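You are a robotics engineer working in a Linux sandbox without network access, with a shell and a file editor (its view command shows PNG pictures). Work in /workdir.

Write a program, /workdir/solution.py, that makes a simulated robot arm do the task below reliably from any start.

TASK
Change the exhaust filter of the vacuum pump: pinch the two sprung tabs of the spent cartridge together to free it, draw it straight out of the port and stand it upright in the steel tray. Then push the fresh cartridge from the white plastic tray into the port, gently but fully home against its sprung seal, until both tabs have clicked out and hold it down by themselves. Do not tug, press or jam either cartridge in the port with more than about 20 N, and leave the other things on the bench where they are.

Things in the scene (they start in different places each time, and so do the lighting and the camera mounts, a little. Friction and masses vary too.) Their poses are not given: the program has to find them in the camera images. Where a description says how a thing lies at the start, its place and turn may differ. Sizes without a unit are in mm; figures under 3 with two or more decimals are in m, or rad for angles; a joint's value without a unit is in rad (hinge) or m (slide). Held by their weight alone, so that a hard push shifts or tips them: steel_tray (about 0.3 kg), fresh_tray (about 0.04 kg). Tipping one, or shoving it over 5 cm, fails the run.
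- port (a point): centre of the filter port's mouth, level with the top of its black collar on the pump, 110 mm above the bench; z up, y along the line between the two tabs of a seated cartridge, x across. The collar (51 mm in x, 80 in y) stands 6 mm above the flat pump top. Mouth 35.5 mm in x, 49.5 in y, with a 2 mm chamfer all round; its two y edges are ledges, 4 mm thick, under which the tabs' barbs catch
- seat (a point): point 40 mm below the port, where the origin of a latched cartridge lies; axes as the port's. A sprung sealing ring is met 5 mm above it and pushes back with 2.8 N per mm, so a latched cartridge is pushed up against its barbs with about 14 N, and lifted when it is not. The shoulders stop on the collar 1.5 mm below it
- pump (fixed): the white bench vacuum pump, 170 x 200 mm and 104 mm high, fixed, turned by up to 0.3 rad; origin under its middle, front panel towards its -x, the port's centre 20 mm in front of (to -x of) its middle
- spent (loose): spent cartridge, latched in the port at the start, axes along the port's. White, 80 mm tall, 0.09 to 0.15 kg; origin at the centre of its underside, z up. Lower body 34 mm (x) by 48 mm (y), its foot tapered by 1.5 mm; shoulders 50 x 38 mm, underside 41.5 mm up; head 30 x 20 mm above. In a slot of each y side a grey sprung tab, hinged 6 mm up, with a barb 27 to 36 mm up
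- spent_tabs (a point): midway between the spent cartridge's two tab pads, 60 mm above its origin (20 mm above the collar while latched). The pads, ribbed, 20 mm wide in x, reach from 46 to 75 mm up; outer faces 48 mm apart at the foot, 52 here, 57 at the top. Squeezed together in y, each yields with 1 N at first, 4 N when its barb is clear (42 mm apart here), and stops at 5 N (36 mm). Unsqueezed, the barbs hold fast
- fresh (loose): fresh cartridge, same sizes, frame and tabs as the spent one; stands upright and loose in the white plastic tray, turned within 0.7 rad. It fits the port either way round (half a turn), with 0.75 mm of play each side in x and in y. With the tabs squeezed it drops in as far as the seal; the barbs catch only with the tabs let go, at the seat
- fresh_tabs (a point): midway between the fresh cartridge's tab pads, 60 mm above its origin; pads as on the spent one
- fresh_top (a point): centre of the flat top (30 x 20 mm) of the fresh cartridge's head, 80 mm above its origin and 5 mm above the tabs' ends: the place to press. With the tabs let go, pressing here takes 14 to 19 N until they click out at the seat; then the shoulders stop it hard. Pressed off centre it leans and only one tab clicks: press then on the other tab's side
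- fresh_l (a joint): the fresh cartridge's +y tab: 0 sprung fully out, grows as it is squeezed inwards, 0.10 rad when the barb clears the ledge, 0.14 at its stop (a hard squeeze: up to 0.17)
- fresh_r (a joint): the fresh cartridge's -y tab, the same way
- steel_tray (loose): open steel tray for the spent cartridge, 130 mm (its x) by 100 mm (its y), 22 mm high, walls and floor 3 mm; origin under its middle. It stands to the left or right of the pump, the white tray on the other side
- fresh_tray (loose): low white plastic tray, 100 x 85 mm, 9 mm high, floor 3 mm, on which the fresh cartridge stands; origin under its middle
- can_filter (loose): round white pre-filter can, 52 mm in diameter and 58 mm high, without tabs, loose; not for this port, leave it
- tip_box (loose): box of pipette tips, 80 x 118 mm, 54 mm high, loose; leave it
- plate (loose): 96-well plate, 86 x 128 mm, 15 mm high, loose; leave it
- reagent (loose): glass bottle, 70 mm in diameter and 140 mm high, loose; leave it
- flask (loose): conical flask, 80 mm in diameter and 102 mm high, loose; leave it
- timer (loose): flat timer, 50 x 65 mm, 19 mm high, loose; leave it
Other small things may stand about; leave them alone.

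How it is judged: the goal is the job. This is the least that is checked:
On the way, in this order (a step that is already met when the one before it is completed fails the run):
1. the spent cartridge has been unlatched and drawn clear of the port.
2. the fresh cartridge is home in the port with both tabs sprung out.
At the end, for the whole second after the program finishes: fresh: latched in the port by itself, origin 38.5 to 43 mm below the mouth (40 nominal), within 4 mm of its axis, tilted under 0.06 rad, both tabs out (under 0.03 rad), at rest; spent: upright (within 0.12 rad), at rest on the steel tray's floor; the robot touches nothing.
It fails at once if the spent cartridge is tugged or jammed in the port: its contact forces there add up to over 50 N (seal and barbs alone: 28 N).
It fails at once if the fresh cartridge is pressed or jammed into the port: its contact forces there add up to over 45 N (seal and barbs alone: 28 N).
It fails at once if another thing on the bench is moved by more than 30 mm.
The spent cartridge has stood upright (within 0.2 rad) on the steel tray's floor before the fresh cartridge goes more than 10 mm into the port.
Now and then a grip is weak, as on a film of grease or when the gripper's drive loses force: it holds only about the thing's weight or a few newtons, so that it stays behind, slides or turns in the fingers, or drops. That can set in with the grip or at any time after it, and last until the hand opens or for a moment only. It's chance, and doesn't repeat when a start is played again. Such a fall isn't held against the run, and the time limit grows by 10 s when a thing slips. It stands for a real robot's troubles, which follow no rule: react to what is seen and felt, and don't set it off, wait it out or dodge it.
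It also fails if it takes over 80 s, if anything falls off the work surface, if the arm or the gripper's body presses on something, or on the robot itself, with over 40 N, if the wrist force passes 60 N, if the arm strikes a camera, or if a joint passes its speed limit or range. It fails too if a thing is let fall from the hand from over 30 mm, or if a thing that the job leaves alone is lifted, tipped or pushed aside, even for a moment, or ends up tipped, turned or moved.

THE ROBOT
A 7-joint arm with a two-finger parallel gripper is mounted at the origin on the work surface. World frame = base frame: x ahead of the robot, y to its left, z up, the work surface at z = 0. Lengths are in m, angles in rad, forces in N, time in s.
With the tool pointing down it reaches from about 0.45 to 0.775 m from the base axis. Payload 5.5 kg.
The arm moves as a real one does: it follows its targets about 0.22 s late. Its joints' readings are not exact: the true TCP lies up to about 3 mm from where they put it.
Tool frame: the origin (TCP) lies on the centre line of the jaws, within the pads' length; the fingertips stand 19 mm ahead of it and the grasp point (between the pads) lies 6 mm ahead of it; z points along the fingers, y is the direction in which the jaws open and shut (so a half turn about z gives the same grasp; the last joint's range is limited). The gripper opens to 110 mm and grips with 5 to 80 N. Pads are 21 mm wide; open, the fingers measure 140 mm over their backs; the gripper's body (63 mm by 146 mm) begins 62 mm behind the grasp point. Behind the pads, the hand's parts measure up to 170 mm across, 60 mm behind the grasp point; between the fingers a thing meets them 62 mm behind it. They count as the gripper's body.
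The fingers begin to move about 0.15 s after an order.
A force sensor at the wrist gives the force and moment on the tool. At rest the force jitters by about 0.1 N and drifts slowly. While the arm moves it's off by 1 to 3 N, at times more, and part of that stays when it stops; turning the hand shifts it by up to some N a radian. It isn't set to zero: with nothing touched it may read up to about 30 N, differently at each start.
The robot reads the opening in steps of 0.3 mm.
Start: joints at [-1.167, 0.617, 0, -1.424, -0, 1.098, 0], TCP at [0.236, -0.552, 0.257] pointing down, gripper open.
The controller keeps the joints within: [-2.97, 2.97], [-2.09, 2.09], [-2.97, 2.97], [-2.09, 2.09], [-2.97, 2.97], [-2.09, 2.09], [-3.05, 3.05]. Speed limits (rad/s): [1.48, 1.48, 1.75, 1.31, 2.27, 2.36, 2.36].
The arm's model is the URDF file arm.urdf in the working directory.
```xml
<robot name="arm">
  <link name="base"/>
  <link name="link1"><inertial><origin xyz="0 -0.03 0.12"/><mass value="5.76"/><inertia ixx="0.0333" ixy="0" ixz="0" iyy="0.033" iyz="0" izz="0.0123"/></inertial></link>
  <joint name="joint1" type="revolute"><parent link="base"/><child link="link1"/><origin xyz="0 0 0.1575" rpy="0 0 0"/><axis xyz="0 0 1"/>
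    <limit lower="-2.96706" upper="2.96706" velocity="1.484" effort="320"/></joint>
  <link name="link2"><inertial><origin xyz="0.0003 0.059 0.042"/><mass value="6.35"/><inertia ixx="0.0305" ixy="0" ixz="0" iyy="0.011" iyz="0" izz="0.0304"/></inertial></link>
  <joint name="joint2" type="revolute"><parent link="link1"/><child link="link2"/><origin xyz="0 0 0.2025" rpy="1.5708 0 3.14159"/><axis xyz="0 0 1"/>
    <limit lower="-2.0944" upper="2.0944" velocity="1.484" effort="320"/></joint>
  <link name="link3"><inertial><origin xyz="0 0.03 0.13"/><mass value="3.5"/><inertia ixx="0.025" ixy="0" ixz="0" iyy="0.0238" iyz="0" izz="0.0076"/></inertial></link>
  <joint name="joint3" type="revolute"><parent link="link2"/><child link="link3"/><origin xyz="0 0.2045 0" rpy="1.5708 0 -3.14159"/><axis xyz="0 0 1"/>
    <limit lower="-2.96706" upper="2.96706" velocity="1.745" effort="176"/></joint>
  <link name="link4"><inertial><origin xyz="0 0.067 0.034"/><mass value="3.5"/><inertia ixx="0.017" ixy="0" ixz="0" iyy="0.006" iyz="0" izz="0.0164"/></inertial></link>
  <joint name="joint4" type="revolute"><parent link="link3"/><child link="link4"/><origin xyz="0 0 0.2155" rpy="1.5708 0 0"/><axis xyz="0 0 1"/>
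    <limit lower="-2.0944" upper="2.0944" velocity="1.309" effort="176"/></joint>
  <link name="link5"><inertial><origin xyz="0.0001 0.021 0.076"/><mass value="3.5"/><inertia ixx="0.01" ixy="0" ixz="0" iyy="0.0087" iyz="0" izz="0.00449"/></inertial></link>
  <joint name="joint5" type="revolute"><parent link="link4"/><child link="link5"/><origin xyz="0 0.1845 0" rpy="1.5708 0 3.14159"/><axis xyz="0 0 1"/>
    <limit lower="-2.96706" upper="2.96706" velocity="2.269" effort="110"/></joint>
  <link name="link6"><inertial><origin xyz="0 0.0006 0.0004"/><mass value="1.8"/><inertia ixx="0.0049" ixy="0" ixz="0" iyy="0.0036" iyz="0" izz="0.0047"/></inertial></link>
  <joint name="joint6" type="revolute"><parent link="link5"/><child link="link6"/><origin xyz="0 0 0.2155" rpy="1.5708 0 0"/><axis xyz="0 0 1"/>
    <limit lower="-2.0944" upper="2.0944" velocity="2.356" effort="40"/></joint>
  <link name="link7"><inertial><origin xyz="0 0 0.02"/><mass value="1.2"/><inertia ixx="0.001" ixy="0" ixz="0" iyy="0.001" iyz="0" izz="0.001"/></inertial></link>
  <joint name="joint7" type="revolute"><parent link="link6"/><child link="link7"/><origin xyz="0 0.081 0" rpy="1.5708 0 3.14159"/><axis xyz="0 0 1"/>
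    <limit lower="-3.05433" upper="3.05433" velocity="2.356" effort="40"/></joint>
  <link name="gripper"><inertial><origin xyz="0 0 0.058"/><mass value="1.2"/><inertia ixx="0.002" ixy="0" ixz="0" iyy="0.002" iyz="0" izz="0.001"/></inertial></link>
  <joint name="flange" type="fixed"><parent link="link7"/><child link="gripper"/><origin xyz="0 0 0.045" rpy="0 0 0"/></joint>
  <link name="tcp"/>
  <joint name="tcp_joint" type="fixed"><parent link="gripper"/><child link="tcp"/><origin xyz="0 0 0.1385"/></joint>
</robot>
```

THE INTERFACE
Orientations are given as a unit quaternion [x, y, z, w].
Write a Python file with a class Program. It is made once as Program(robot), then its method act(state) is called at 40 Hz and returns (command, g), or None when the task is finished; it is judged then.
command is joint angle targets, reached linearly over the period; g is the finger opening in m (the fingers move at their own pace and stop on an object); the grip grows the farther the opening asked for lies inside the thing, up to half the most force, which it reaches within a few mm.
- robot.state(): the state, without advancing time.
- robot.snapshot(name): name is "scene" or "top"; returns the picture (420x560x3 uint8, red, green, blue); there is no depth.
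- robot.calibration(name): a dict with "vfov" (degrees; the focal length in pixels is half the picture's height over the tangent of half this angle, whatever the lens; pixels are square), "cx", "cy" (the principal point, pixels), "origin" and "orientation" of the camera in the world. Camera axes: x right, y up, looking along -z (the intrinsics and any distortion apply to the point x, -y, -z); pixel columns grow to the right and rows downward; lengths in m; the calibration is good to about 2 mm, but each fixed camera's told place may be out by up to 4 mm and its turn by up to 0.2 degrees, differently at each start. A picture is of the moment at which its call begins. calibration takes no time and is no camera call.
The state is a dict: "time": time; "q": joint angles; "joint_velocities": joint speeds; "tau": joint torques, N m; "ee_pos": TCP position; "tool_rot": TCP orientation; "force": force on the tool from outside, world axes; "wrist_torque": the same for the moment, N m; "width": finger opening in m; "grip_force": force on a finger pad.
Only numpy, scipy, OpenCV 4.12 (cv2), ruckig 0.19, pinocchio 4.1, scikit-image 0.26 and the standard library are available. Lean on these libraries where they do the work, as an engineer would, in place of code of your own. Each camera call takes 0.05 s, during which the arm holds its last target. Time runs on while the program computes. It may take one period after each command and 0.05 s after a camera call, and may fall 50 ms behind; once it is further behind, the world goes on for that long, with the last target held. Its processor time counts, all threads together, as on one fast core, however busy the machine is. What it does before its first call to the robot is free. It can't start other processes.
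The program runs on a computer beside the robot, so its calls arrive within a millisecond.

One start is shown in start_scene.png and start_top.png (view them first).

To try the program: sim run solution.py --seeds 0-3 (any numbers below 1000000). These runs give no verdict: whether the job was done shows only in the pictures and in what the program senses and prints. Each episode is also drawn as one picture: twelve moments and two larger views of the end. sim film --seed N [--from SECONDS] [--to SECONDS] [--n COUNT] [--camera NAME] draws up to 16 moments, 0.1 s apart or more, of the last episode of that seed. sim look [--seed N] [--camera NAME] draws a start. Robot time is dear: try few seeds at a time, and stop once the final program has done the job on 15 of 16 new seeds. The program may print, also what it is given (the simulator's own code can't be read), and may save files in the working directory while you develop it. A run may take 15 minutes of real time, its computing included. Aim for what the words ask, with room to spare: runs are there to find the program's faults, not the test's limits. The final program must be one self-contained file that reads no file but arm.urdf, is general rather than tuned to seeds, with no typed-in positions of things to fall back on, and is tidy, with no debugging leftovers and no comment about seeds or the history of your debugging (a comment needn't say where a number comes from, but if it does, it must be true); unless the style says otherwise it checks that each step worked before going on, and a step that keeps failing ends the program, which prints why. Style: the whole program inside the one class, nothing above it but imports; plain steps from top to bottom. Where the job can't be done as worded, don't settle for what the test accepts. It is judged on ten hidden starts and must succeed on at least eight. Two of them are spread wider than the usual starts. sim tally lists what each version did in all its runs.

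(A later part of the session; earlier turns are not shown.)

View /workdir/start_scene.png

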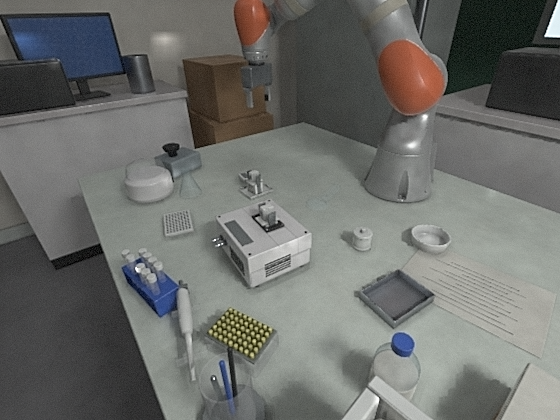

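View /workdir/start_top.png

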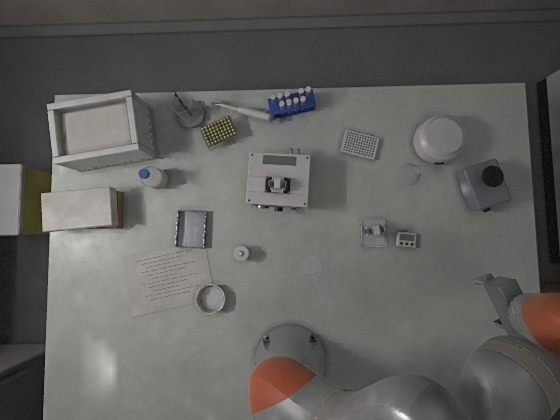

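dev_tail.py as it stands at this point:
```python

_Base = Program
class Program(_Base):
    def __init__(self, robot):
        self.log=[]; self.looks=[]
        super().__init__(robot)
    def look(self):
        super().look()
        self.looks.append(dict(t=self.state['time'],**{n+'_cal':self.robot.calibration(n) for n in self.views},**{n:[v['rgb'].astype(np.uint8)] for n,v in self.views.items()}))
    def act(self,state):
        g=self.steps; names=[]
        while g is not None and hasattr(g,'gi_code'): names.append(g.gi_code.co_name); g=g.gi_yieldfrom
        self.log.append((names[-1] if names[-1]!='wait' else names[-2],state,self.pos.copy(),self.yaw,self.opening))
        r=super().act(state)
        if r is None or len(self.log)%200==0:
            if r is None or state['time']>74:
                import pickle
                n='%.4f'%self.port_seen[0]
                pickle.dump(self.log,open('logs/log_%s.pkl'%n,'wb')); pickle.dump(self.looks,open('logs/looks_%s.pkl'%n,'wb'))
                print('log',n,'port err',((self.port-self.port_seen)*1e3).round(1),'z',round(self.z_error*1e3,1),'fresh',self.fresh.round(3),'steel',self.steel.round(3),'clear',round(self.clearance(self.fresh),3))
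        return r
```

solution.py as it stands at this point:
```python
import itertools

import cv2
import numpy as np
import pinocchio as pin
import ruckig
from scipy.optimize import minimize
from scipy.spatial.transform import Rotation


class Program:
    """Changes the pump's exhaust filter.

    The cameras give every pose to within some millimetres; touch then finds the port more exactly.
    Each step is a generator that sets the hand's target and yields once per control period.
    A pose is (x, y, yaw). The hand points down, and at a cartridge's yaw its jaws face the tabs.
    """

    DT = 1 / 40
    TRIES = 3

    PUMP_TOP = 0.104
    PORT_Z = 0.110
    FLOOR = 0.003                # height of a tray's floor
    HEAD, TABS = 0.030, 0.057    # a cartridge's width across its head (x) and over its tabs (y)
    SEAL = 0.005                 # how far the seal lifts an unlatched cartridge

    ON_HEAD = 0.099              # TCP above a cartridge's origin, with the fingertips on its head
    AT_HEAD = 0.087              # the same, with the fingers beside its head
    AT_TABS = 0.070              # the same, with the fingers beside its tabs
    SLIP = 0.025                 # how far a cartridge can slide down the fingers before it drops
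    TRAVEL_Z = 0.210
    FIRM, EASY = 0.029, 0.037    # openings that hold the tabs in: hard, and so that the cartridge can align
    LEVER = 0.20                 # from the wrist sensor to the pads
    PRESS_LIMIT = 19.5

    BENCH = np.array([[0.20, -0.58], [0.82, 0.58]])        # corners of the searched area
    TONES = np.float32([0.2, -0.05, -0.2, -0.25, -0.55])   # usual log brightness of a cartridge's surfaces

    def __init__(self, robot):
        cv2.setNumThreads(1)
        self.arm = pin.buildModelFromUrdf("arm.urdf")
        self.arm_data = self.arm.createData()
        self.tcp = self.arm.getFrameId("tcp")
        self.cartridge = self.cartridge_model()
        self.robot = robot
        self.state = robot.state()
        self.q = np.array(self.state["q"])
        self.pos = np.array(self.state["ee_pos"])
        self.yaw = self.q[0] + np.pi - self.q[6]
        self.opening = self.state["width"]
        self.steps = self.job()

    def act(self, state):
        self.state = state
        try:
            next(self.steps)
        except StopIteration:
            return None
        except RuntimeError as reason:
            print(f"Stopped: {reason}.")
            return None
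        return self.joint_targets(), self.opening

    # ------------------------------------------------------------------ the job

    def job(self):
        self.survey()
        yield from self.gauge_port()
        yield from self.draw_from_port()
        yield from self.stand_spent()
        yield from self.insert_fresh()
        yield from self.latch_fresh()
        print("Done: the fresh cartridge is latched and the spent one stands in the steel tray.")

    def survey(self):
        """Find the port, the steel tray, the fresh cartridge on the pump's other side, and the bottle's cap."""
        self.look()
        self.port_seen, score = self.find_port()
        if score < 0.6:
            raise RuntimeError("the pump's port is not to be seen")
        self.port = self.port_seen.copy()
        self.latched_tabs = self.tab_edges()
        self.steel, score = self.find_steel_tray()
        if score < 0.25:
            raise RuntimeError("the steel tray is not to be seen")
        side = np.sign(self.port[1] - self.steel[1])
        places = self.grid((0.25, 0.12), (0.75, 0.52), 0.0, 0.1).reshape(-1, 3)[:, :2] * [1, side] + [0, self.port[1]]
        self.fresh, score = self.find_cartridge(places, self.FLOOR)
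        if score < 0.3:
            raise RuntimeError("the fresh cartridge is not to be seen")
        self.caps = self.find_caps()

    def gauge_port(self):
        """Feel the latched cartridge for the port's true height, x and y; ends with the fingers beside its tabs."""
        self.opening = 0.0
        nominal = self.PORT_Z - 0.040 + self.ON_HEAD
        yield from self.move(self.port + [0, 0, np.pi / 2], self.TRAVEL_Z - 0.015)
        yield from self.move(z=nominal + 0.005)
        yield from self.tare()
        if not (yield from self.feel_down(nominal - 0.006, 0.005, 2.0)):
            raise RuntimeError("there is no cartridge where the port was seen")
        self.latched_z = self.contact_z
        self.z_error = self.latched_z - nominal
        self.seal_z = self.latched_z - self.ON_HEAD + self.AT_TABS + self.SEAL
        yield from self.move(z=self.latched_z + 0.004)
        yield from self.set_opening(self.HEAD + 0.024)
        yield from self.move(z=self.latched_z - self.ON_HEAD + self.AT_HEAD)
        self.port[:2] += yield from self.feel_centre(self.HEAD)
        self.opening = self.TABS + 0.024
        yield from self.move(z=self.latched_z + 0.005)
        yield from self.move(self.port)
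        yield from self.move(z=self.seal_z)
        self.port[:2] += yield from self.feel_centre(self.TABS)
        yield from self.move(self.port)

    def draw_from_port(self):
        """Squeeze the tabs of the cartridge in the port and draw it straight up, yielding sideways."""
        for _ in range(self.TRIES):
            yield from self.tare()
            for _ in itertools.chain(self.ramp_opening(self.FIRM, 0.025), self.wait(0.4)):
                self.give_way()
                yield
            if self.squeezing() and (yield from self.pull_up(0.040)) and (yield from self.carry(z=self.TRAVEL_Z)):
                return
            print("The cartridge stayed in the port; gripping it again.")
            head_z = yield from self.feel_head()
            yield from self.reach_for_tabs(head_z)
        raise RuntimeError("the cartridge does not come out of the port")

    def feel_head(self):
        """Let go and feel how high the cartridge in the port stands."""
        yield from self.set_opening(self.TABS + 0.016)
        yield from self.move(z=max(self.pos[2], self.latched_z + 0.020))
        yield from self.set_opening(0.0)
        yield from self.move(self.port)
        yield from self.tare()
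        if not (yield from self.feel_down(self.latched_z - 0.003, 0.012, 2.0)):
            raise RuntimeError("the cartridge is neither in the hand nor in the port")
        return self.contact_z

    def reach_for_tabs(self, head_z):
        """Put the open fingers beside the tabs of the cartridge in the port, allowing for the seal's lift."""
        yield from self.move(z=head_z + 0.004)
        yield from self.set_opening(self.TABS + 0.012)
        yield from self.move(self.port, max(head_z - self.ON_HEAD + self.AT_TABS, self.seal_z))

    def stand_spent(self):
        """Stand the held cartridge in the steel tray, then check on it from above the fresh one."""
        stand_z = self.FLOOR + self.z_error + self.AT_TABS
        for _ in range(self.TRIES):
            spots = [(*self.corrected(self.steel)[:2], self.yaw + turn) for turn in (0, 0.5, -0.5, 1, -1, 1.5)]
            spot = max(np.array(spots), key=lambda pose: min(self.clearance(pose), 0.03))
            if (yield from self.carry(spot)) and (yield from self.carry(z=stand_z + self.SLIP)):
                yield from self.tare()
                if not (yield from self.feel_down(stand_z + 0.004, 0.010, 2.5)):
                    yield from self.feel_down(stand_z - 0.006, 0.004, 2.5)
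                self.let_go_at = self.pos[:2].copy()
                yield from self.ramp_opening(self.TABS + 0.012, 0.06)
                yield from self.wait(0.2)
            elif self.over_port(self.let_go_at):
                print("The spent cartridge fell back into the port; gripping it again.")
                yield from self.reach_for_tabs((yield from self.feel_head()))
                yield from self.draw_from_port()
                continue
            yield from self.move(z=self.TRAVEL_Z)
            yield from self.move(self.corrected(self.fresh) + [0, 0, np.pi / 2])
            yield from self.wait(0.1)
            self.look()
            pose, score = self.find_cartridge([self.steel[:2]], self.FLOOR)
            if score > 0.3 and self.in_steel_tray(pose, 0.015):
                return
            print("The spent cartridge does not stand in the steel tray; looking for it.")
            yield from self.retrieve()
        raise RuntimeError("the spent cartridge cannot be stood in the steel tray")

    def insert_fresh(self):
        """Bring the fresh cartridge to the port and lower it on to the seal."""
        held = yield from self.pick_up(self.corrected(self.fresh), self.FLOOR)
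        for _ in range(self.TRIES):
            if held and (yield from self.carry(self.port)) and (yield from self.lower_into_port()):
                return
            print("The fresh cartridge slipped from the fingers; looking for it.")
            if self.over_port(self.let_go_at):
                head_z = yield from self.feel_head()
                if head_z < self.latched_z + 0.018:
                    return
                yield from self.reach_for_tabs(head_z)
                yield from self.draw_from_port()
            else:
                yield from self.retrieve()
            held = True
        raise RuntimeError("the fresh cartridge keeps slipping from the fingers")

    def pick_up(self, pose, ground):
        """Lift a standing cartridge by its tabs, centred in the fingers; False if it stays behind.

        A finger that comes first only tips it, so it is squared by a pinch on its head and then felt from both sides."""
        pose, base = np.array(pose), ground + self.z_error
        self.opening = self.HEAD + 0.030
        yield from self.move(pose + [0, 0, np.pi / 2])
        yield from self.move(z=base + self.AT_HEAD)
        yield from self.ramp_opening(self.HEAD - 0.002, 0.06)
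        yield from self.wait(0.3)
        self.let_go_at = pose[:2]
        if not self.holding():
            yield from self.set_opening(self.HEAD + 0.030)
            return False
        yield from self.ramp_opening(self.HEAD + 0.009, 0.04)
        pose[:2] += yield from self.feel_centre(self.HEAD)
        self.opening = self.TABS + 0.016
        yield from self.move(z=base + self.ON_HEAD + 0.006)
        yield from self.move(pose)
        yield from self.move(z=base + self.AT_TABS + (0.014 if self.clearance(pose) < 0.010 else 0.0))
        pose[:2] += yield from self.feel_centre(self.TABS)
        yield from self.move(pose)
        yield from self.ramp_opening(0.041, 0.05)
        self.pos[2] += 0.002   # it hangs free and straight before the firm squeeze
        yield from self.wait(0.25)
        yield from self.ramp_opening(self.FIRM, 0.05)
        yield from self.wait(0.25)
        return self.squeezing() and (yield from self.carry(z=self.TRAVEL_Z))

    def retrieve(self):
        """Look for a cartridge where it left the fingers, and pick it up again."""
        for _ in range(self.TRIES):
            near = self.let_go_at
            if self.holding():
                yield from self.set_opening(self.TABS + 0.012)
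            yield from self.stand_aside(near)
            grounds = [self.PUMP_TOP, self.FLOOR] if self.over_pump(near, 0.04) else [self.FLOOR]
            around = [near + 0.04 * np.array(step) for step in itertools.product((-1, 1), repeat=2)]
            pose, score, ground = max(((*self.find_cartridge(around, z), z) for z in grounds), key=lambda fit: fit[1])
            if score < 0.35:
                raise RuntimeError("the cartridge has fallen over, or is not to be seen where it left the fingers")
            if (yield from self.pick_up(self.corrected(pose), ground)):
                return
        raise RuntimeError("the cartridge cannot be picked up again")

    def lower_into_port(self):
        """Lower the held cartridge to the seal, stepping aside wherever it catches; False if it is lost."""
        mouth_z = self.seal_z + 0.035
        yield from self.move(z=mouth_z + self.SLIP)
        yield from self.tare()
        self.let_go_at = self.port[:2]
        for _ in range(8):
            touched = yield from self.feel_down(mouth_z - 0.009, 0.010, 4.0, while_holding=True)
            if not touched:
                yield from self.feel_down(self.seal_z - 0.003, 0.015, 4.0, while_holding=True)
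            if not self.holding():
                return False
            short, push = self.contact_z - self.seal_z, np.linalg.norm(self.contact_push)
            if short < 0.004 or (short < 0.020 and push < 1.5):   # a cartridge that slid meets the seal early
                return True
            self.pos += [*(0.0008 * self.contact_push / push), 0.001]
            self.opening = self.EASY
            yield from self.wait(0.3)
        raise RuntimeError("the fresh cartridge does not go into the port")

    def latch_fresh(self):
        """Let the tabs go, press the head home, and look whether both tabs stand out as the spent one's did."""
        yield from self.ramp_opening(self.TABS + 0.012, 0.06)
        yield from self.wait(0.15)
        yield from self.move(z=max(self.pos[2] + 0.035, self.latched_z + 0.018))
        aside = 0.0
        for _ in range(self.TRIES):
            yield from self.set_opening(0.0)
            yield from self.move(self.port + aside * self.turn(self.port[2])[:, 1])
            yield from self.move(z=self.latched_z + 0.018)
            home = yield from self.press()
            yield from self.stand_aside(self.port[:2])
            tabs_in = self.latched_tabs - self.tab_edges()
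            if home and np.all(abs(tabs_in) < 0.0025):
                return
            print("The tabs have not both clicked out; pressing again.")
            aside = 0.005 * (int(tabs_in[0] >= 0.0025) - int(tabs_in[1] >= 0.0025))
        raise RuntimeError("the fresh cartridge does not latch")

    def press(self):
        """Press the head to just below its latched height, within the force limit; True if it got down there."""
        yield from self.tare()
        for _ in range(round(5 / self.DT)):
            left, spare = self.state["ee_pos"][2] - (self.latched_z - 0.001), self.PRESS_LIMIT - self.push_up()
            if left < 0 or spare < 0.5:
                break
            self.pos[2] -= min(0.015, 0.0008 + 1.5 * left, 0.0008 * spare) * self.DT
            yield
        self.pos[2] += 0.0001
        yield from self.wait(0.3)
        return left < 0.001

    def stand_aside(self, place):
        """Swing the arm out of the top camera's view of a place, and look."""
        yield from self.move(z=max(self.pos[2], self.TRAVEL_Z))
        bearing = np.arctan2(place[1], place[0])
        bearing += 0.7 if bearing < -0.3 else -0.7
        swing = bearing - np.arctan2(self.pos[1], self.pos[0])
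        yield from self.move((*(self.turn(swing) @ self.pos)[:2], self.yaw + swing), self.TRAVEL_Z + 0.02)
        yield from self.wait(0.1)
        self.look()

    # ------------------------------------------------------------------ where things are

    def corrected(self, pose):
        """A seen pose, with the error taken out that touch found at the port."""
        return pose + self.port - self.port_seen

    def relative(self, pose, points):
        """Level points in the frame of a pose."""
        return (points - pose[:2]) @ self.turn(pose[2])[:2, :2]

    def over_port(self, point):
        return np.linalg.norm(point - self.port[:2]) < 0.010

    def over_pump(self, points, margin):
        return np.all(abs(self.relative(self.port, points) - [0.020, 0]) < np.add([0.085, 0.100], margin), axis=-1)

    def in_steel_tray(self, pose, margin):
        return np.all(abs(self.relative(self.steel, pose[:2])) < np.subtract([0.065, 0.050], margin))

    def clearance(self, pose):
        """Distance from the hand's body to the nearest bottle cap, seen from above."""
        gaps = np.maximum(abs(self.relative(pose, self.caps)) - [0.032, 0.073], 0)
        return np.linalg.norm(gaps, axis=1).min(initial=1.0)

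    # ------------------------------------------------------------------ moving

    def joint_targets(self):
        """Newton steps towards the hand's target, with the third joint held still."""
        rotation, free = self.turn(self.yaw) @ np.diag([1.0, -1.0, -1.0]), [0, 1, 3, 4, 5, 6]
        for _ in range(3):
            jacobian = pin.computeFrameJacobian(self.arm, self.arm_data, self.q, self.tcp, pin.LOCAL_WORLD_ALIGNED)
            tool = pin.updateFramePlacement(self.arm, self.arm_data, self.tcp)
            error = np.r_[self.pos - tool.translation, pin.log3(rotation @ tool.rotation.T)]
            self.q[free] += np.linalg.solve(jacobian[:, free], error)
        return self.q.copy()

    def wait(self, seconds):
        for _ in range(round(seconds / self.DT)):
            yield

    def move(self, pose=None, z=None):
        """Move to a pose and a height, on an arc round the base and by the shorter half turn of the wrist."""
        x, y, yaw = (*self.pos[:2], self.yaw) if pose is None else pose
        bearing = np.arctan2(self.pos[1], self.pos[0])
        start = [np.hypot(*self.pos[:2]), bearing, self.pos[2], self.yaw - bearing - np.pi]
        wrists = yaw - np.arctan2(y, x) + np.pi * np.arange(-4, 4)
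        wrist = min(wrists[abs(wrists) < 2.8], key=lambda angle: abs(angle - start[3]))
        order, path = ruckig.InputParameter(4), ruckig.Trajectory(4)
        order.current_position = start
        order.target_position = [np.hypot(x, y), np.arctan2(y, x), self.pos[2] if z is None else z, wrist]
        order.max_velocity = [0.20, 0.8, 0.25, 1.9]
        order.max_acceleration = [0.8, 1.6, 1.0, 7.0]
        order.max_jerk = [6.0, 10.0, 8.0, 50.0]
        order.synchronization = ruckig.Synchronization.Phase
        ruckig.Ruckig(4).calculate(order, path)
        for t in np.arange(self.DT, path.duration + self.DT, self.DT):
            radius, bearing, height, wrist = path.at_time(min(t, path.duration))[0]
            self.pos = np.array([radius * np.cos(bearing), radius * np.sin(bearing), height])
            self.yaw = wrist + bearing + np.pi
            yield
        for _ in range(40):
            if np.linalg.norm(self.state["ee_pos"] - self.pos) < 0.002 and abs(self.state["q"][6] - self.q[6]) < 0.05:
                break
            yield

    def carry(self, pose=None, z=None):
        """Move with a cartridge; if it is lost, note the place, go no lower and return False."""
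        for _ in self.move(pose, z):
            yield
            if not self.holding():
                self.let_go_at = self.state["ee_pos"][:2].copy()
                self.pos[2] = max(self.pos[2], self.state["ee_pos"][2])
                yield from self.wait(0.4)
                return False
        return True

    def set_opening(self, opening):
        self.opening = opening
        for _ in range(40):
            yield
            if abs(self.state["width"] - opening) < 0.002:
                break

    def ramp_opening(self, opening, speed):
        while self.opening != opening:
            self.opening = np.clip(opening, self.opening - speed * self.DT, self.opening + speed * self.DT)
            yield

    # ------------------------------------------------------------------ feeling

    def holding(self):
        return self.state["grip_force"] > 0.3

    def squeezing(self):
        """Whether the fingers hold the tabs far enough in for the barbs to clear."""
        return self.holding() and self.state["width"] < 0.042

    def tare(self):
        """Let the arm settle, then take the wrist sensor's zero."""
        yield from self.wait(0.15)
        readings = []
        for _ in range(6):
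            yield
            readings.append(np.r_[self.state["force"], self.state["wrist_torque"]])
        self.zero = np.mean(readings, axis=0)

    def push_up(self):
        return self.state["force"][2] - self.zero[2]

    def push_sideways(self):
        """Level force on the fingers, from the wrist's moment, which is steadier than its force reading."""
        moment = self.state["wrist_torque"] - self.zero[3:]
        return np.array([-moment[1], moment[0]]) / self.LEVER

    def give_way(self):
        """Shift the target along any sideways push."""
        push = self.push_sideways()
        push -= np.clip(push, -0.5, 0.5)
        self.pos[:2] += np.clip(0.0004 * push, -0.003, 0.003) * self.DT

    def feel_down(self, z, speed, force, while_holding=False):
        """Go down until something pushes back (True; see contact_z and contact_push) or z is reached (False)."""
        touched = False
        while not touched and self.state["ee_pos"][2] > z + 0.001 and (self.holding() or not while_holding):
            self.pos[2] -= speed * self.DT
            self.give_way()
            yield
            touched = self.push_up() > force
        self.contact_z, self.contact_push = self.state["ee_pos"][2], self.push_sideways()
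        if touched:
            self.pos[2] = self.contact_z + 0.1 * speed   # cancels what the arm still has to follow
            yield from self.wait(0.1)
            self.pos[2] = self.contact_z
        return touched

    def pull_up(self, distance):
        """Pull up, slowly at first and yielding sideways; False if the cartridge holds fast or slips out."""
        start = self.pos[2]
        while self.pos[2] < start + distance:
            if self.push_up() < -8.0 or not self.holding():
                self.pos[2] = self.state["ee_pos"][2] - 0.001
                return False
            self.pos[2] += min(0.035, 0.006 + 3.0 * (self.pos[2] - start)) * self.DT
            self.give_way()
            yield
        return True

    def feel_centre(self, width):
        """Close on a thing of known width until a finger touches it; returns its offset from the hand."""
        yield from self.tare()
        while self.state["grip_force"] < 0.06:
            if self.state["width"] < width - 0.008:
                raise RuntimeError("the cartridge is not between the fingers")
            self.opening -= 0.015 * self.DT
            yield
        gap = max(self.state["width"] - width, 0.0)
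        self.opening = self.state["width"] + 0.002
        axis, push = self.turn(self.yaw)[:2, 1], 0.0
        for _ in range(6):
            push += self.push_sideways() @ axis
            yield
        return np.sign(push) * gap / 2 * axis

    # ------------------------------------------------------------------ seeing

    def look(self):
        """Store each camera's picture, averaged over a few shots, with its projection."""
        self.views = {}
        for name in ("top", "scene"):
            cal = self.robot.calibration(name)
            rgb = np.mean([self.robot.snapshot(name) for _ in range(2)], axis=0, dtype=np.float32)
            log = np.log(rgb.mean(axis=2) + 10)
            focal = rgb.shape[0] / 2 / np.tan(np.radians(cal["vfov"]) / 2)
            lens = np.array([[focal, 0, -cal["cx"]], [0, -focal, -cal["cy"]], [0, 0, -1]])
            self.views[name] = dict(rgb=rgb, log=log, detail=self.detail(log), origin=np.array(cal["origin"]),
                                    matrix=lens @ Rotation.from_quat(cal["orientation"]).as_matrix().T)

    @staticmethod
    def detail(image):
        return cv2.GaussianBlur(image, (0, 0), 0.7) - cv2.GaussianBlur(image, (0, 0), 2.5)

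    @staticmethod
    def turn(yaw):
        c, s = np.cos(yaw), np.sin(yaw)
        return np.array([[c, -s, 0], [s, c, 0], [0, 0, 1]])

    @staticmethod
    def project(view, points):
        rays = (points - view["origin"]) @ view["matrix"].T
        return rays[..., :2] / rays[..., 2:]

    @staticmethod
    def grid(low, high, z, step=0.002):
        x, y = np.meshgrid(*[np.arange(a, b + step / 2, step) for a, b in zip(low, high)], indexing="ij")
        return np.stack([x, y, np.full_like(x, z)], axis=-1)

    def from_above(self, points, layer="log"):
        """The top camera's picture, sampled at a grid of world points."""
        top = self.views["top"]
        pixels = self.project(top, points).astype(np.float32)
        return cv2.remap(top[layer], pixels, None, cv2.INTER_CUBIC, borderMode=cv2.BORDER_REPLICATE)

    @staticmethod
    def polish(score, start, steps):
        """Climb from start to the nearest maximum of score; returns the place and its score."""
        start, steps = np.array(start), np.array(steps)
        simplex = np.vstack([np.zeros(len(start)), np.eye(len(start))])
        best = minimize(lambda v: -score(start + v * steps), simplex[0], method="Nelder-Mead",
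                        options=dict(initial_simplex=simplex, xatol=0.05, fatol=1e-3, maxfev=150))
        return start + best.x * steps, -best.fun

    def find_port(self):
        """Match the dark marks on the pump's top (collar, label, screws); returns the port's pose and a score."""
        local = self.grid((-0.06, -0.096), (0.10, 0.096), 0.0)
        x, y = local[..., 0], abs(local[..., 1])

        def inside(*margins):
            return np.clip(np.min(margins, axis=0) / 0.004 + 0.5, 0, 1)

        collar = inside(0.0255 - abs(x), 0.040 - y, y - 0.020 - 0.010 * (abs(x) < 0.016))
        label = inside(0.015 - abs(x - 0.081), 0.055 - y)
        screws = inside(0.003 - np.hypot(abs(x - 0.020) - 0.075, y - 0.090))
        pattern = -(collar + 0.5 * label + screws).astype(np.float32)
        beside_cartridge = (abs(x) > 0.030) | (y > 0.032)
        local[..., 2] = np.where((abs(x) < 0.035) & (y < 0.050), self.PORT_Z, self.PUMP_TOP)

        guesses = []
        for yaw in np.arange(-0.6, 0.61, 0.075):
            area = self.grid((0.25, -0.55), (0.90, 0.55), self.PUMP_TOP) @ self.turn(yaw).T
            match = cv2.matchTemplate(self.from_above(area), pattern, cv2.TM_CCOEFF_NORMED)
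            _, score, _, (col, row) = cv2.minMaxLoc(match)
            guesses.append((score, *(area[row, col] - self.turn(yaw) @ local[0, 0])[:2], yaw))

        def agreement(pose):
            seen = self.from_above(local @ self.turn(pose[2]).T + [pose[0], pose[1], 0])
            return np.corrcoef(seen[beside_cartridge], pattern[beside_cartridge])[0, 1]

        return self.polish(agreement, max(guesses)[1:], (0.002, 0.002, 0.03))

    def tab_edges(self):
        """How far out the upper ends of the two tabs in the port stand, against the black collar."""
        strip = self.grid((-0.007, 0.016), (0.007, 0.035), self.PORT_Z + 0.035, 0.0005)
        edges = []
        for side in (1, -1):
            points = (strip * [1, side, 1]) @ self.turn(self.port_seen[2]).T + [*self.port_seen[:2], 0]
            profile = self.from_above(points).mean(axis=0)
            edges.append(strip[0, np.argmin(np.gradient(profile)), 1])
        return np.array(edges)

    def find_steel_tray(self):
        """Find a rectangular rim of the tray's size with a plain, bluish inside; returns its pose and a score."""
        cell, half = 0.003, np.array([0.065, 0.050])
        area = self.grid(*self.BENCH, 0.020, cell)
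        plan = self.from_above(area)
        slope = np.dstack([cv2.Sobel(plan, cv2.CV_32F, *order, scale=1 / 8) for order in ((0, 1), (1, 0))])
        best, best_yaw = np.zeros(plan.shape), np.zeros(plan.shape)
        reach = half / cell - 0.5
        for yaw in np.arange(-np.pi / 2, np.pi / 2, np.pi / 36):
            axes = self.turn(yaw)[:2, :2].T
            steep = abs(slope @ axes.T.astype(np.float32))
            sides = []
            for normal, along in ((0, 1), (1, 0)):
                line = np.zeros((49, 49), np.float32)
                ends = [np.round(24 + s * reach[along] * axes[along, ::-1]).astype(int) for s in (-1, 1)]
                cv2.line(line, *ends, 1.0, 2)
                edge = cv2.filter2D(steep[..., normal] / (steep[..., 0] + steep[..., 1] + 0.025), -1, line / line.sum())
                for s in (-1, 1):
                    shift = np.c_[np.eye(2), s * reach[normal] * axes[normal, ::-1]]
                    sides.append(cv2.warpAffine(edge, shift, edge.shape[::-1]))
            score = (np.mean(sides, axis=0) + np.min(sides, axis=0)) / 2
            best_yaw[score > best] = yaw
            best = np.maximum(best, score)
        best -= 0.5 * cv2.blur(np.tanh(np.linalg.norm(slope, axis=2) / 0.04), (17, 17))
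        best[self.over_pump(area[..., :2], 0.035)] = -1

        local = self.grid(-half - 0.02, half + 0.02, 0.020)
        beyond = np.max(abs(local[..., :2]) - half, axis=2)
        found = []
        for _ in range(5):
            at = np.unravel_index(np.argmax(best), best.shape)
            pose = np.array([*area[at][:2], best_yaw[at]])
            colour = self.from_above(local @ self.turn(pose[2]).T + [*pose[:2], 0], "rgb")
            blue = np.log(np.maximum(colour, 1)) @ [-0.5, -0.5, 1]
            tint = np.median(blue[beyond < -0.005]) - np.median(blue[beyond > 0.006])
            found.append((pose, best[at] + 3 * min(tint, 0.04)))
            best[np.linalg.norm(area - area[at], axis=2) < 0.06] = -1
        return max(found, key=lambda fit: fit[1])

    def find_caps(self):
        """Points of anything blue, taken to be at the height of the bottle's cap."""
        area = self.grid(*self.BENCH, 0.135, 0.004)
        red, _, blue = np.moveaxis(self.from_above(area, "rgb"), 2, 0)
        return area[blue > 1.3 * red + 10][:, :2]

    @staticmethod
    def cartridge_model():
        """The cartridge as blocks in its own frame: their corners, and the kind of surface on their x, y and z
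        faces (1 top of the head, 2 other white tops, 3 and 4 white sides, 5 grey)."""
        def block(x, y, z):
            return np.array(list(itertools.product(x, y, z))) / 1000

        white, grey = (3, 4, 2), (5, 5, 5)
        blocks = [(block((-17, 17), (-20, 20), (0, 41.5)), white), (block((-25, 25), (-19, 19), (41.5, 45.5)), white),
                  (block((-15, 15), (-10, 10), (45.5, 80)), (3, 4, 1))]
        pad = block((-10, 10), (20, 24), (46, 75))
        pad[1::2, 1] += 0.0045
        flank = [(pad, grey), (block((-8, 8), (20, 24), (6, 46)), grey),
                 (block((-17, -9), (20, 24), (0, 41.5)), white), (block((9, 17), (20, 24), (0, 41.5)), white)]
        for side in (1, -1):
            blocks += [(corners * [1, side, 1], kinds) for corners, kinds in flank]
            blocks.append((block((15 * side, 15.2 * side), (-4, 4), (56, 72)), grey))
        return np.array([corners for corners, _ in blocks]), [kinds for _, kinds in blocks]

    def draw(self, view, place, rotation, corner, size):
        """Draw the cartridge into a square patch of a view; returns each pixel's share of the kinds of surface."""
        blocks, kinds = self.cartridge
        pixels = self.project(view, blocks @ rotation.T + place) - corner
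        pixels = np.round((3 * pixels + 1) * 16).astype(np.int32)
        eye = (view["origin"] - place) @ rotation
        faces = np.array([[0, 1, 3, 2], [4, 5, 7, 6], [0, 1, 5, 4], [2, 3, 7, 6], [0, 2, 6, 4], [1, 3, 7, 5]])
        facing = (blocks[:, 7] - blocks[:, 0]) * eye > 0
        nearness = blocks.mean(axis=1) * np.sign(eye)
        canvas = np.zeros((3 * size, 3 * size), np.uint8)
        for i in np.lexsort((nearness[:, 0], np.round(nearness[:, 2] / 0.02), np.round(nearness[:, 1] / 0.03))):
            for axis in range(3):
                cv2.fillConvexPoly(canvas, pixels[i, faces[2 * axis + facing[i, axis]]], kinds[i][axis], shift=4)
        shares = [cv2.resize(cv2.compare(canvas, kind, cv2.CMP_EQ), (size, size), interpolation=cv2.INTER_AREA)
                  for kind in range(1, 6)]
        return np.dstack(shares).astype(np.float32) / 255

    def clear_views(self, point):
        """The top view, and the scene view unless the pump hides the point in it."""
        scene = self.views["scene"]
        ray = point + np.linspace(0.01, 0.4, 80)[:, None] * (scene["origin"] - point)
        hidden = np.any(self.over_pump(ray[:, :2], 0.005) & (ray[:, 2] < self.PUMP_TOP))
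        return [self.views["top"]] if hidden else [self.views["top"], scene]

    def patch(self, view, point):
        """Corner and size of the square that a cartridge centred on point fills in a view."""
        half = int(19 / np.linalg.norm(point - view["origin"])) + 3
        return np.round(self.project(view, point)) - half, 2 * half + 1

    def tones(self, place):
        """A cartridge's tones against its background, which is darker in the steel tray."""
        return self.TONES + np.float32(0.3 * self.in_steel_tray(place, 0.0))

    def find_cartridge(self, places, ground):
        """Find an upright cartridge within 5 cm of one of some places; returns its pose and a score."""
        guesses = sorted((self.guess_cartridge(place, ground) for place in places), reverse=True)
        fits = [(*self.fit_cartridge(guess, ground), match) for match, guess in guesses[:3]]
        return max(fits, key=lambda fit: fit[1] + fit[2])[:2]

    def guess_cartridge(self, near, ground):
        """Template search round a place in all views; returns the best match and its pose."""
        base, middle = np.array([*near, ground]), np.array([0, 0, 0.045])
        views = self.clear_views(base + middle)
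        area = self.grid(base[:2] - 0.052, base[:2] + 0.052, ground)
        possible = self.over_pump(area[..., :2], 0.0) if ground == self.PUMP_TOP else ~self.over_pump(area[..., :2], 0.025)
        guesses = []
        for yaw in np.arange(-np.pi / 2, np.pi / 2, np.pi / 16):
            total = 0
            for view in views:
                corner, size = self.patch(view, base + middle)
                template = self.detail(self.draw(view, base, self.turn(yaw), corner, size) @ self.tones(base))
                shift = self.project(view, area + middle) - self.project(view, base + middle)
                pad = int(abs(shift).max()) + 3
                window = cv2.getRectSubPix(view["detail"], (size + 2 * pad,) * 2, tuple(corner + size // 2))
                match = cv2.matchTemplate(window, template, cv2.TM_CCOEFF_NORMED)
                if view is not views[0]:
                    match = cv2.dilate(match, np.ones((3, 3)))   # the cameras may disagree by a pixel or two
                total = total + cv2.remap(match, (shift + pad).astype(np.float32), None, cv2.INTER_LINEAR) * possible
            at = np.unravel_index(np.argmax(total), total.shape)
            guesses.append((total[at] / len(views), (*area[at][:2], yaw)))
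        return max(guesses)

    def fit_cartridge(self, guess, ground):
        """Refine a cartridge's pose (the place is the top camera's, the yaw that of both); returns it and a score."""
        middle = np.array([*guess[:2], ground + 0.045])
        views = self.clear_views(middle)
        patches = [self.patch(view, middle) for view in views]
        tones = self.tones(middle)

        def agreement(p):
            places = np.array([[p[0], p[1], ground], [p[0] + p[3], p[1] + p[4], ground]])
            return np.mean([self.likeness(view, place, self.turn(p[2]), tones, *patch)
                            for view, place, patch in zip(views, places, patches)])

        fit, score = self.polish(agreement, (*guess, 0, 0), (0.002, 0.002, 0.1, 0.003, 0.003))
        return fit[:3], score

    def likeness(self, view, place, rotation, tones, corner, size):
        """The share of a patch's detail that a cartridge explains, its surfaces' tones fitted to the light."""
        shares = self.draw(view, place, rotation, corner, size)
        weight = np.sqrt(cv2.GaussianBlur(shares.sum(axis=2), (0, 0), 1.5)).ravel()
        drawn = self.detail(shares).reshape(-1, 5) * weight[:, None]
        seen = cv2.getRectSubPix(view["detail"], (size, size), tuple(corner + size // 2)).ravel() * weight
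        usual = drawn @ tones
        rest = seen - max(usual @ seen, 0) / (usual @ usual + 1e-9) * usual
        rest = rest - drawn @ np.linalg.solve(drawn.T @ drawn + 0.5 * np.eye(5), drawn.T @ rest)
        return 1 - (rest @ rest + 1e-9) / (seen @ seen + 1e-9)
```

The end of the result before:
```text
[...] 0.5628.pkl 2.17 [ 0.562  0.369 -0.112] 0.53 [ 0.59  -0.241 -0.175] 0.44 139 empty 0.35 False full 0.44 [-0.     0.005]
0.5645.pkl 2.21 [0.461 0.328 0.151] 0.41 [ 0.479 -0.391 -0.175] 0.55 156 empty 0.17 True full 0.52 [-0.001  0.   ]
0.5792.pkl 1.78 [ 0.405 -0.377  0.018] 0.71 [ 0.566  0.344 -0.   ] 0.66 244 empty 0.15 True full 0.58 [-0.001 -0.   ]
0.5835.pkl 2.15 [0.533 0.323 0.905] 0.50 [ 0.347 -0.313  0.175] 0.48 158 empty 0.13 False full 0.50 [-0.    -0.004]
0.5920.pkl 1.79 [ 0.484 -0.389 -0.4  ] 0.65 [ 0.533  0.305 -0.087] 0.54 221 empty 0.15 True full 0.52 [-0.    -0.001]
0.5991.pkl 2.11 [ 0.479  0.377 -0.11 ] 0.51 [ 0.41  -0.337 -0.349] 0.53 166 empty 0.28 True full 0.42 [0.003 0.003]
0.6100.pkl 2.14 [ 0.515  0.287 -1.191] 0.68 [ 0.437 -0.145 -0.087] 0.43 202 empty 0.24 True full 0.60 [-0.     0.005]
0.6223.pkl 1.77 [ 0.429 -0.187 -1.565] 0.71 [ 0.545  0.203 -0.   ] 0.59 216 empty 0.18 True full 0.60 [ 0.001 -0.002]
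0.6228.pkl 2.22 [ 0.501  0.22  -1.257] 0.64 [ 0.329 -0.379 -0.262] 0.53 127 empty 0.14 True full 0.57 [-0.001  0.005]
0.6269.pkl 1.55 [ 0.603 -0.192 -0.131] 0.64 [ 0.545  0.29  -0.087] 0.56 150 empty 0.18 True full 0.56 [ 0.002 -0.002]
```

```bash
cd /workdir; python - <<'E'
s=open('solution.py').read()
def rep(a,b):
    global s
    assert s.count(a)==1,a
    s=s.replace(a,b)
rep('''        hidden = np.any(self.over_pump(ray[:, :2], 0.005) & (ray[:, 2] < self.PUMP_TOP))
        return [self.views["top"]] if hidden else''','''        in_pump = self.over_pump(ray[:, :2], 0.005) & (ray[:, 2] < self.PUMP_TOP)
        in_arm = (np.linalg.norm(ray[:, :2] - self.pos[:2], axis=1) < 0.08) & (ray[:, 2] > self.pos[2] - 0.02)
        return [self.views["top"]] if np.any(in_pump | in_arm) else''')
rep('np.linspace(0.01, 0.4, 80)','np.linspace(0.01, 1.0, 200)')
rep('unless the pump hides','unless the pump or the hand hides')
rep('z=max(self.pos[2], self.latched_z + 0.020))','z=np.clip(self.pos[2] + 0.015, self.latched_z + 0.020, self.TRAVEL_Z + 0.005))')
rep('''            if score > 0.3 and self.in_steel_tray(pose, 0.015):
''','''            where_put = np.linalg.norm(self.corrected(pose)[:2] - spot[:2]) < 0.008
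            if score > (0.27 if where_put else 0.35) and self.in_steel_tray(pose, 0.015):
''')
open('solution.py','w').write(s)
s=open('dev_tail.py').read()
s=s.replace('''    def act(self''','''    def find_cartridge(self,*a):
        r=super().find_cartridge(*a); print('cart',r[0].round(3),round(r[1],2),end='; '); return r
    def feel_centre(self,w):
        r=yield from super().feel_centre(w); print('c',(r*1e3).round(1),end='; '); return r
    def feel_down(self,z,sp,f,while_holding=False):
        r=yield from super().feel_down(z,sp,f,while_holding)
        if while_holding and (r or z<.15): print('ins %.1f'%((self.contact_z-self.seal_z)*1e3),self.contact_push.round(1),((self.pos[:2]-self.port[:2])*1e3).round(1),end='; ')
        return r
    def tab_edges(self):
        r=super().tab_edges(); print('tabs',r*1e3,end='; '); return r
    def act(self''')
s=s.replace("print('log',n,","print('\\nlog',n,'mingrip',[round(l[1]['time'],1) for l in self.log if l[0]=='move' and l[4]==self.FIRM and l[1]['grip_force']<35][:3],")
open('dev_tail.py','w').write(s)
E
cat solution.py dev_tail.py > dev.py; sim run dev.py --seeds 1,4,10,12-18 | grep -v -e drawn -e printed | sed 's/(forces.*limit)//'
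```

```text
seed 1: ran (57.18 s, 1.77 s of it while the program computed)
  peaks : {'wrist_N': 15.46, 'joint_speed': 0.8}
    tabs [28.5 29. ]; cart [ 0.405 -0.377  0.018] 0.71; c [3.5 1. ]; c [ 2.1 -7.6]; cart [0.566 0.343 0.279] 0.58; c [-1.7 -0. ]; c [ 0.1 -3.6]; ins -1.6 [-0.6  0.1] [0.4 0. ]; tabs [28.5 29. ]; Done: the fresh cartridge is latched and the spent one stands in the steel tray.
    
    log 0.5792 mingrip [] port err [ 5.5 -6.6  0. ] z 0.6 fresh [ 0.405 -0.377  0.018] steel [ 0.566  0.344 -0.   ] clear 0.44
seed 4: ran (55.62 s, 1.77 s of it while the program computed)
  peaks : {'wrist_N': 15.19, 'joint_speed': 0.79}
    tabs [30. 28.]; cart [ 0.429 -0.187 -1.565] 0.71; c [ 4.8 -1.2]; c [0.7 2.7]; cart [ 0.546  0.201 -0.291] 0.61; c [ 0.  -2.4]; c [0.2 0. ]; ins -1.2 [-0.5  0. ] [ 0. -0.]; tabs [30. 28.]; Done: the fresh cartridge is latched and the spent one stands in the steel tray.
    
    log 0.6223 mingrip [] port err [5.5 1.4 0. ] z 0.7 fresh [ 0.429 -0.187 -1.565] steel [ 0.545  0.203 -0.   ] clear 0.319
seed 10: ran (56.13 s, 1.62 s of it while the program computed)
  peaks : {'wrist_N': 15.39, 'joint_speed': 0.79}
    tabs [29.5 28. ]; cart [ 0.604 -0.192 -0.15 ] 0.65; c [ 1.7 -0.4]; c [0.3 1.5]; cart [ 0.546  0.288 -0.22 ] 0.56; c [ 0.2 -0. ]; c [-0.5 -3.4]; ins -1.6 [-0.6 -0.1] [-0. -0.]; tabs [29.5 28. ]; Done: the fresh cartridge is latched and the spent one stands in the steel tray.
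    
    log 0.6269 mingrip [] port err [2.  1.2 0. ] z 0.6 fresh [ 0.604 -0.192 -0.15 ] steel [ 0.545  0.29  -0.087] clear 0.179
seed 12: ran (57.38 s, 1.73 s of it while the program computed)
  peaks : {'wrist_N': 15.34, 'joint_speed': 0.79}
    tabs [29.5 28. ]; cart [ 0.558 -0.392  0.374] 0.73; c [ 1.9 -0.4]; c [-0.2 -1.1]; cart [ 0.513  0.373 -0.193] 0.68; c [-1.3 -0.5]; c [ 1.6 -4. ]; ins -1.9 [-0.7  0. ] [ 0.2 -0. ]; tabs [29.5 28. ]; Done: the fresh cartridge is latched and the spent one stands in the steel tray.
    
    log 0.5565 mingrip [] port err [ 1.7 -1.4  0. ] z 0.6 fresh [ 0.558 -0.392  0.374] steel [ 0.512  0.374 -0.   ] clear 0.345
seed 13: ran (57.48 s, 1.83 s of it while the program computed)
  peaks : {'wrist_N': 15.42, 'joint_speed': 0.8}
    tabs [29.5 28. ]; cart [ 0.404 -0.332 -0.323] 0.65; c [-0.2  0. ]; c [-0.1 -0.6]; cart [ 0.558  0.226 -0.168] 0.69; c [-0.2  0.1]; c [-0.8 -2.5]; ins -1.2 [-0.5 -0.1] [ 0.3 -0. ]; tabs [30.  28.5]; Done: the fresh cartridge is latched and the spent one stands in the steel tray.
    
    log 0.6200 mingrip [] port err [-0.3 -0.5  0. ] z 0.6 fresh [ 0.404 -0.332 -0.323] steel [0.56  0.227 0.175] clear 0.422
seed 14: ran (57.24 s, 1.89 s of it while the program computed)
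  peaks : {'wrist_N': 15.15, 'joint_speed': 0.79}
    tabs [30. 28.]; cart [ 0.392 -0.324 -0.578] 0.61; c [3.5 0.8]; c [ 0.9 -4.2]; cart [0.532 0.348 0.236] 0.48; c [-0.9  0.6]; c [-0.9 -1.3]; ins -1.6 [-0.9  0.1] [-0. -0.]; tabs [30.  28.5]; Done: the fresh cartridge is latched and the spent one stands in the steel tray.
    
    log 0.6120 mingrip [] port err [ 4.4 -3.4  0. ] z 0.6 fresh [ 0.392 -0.324 -0.578] steel [ 0.533  0.35  -0.262] clear 0.411
seed 15: ran (56.71 s, 1.83 s of it while the program computed)
  peaks : {'wrist_N': 15.6, 'joint_speed': 0.79}
    tabs [29.5 28. ]; cart [ 0.417 -0.273 -0.213] 0.75; c [ 3.3 -0.9]; c [-0.3 -1.2]; cart [ 0.592  0.297 -0.275] 0.67; c [ 1.2 -0.3]; c [-0.7 -3.2]; ins -1.2 [0.1 0.4] [0.4 0.1]; tabs [29.5 28. ]; Done: the fresh cartridge is latched and the spent one stands in the steel tray.
    
    log 0.5998 mingrip [] port err [ 3.  -2.1  0. ] z 0.6 fresh [ 0.417 -0.273 -0.213] steel [0.593 0.299 0.175] clear 0.378
seed 16: ran (57.14 s, 1.72 s of it while the program computed)
  peaks : {'wrist_N': 15.24, 'joint_speed': 0.8}
    tabs [30.5 27.5]; cart [ 0.495 -0.308  0.175] 0.7; c [ 4.1 -0.4]; c [0.4 3.9]; cart [ 0.442  0.356 -0.084] 0.63; c [-0.2 -0. ]; c [ 0.5 -2.7]; ins -1.2 [-0.4 -0. ] [ 0.3 -0. ]; tabs [30.  28.5]; Done: the fresh cartridge is latched and the spent one stands in the steel tray.
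    
    log 0.5853 mingrip [] port err [4.4 3.6 0. ] z 0.6 fresh [ 0.495 -0.308  0.175] steel [0.44  0.359 0.087] clear 0.332
seed 17: ran (56.24 s, 1.94 s of it while the program computed)
  peaks : {'wrist_N': 15.04, 'joint_speed': 0.79}
    tabs [29.  27.5]; cart [ 0.508  0.176 -0.226] 0.56; c [ 6.6 -0. ]; c [-0.  -4.5]; cart [ 0.518 -0.368 -0.009] 0.51; c [ 0.9 -0.2]; c [0.6 2.7]; ins -1.6 [-0.4  0.2] [0.2 0. ]; tabs [29. 28.]; Done: the fresh cartridge is latched and the spent one stands in the steel tray.
    
    log 0.5881 mingrip [] port err [ 6.6 -4.5  0. ] z 0.6 fresh [ 0.508  0.176 -0.226] steel [ 0.518 -0.37  -0.087] clear 0.215
seed 18: ran (56.27 s, 1.74 s of it while the program computed)
  peaks : {'wrist_N': 15.42, 'joint_speed': 0.79}
    tabs [30. 28.]; cart [ 0.579 -0.214 -0.424] 0.35; c [ 2.3 -0.6]; c [-0.1 -0.2]; cart [ 0.444  0.216 -0.257] 0.59; c [ 0. -0.]; c [-2.  -4.5]; ins -1.6 [-0.5 -0.1] [ 0. -0.]; tabs [30.  28.5]; Done: the fresh cartridge is latched and the spent one stands in the steel tray.
    
    log 0.5712 mingrip [] port err [ 2.3 -0.8  0. ] z 0.6 fresh [ 0.579 -0.214 -0.424] steel [0.443 0.218 0.087] clear 0.196
10 run
```

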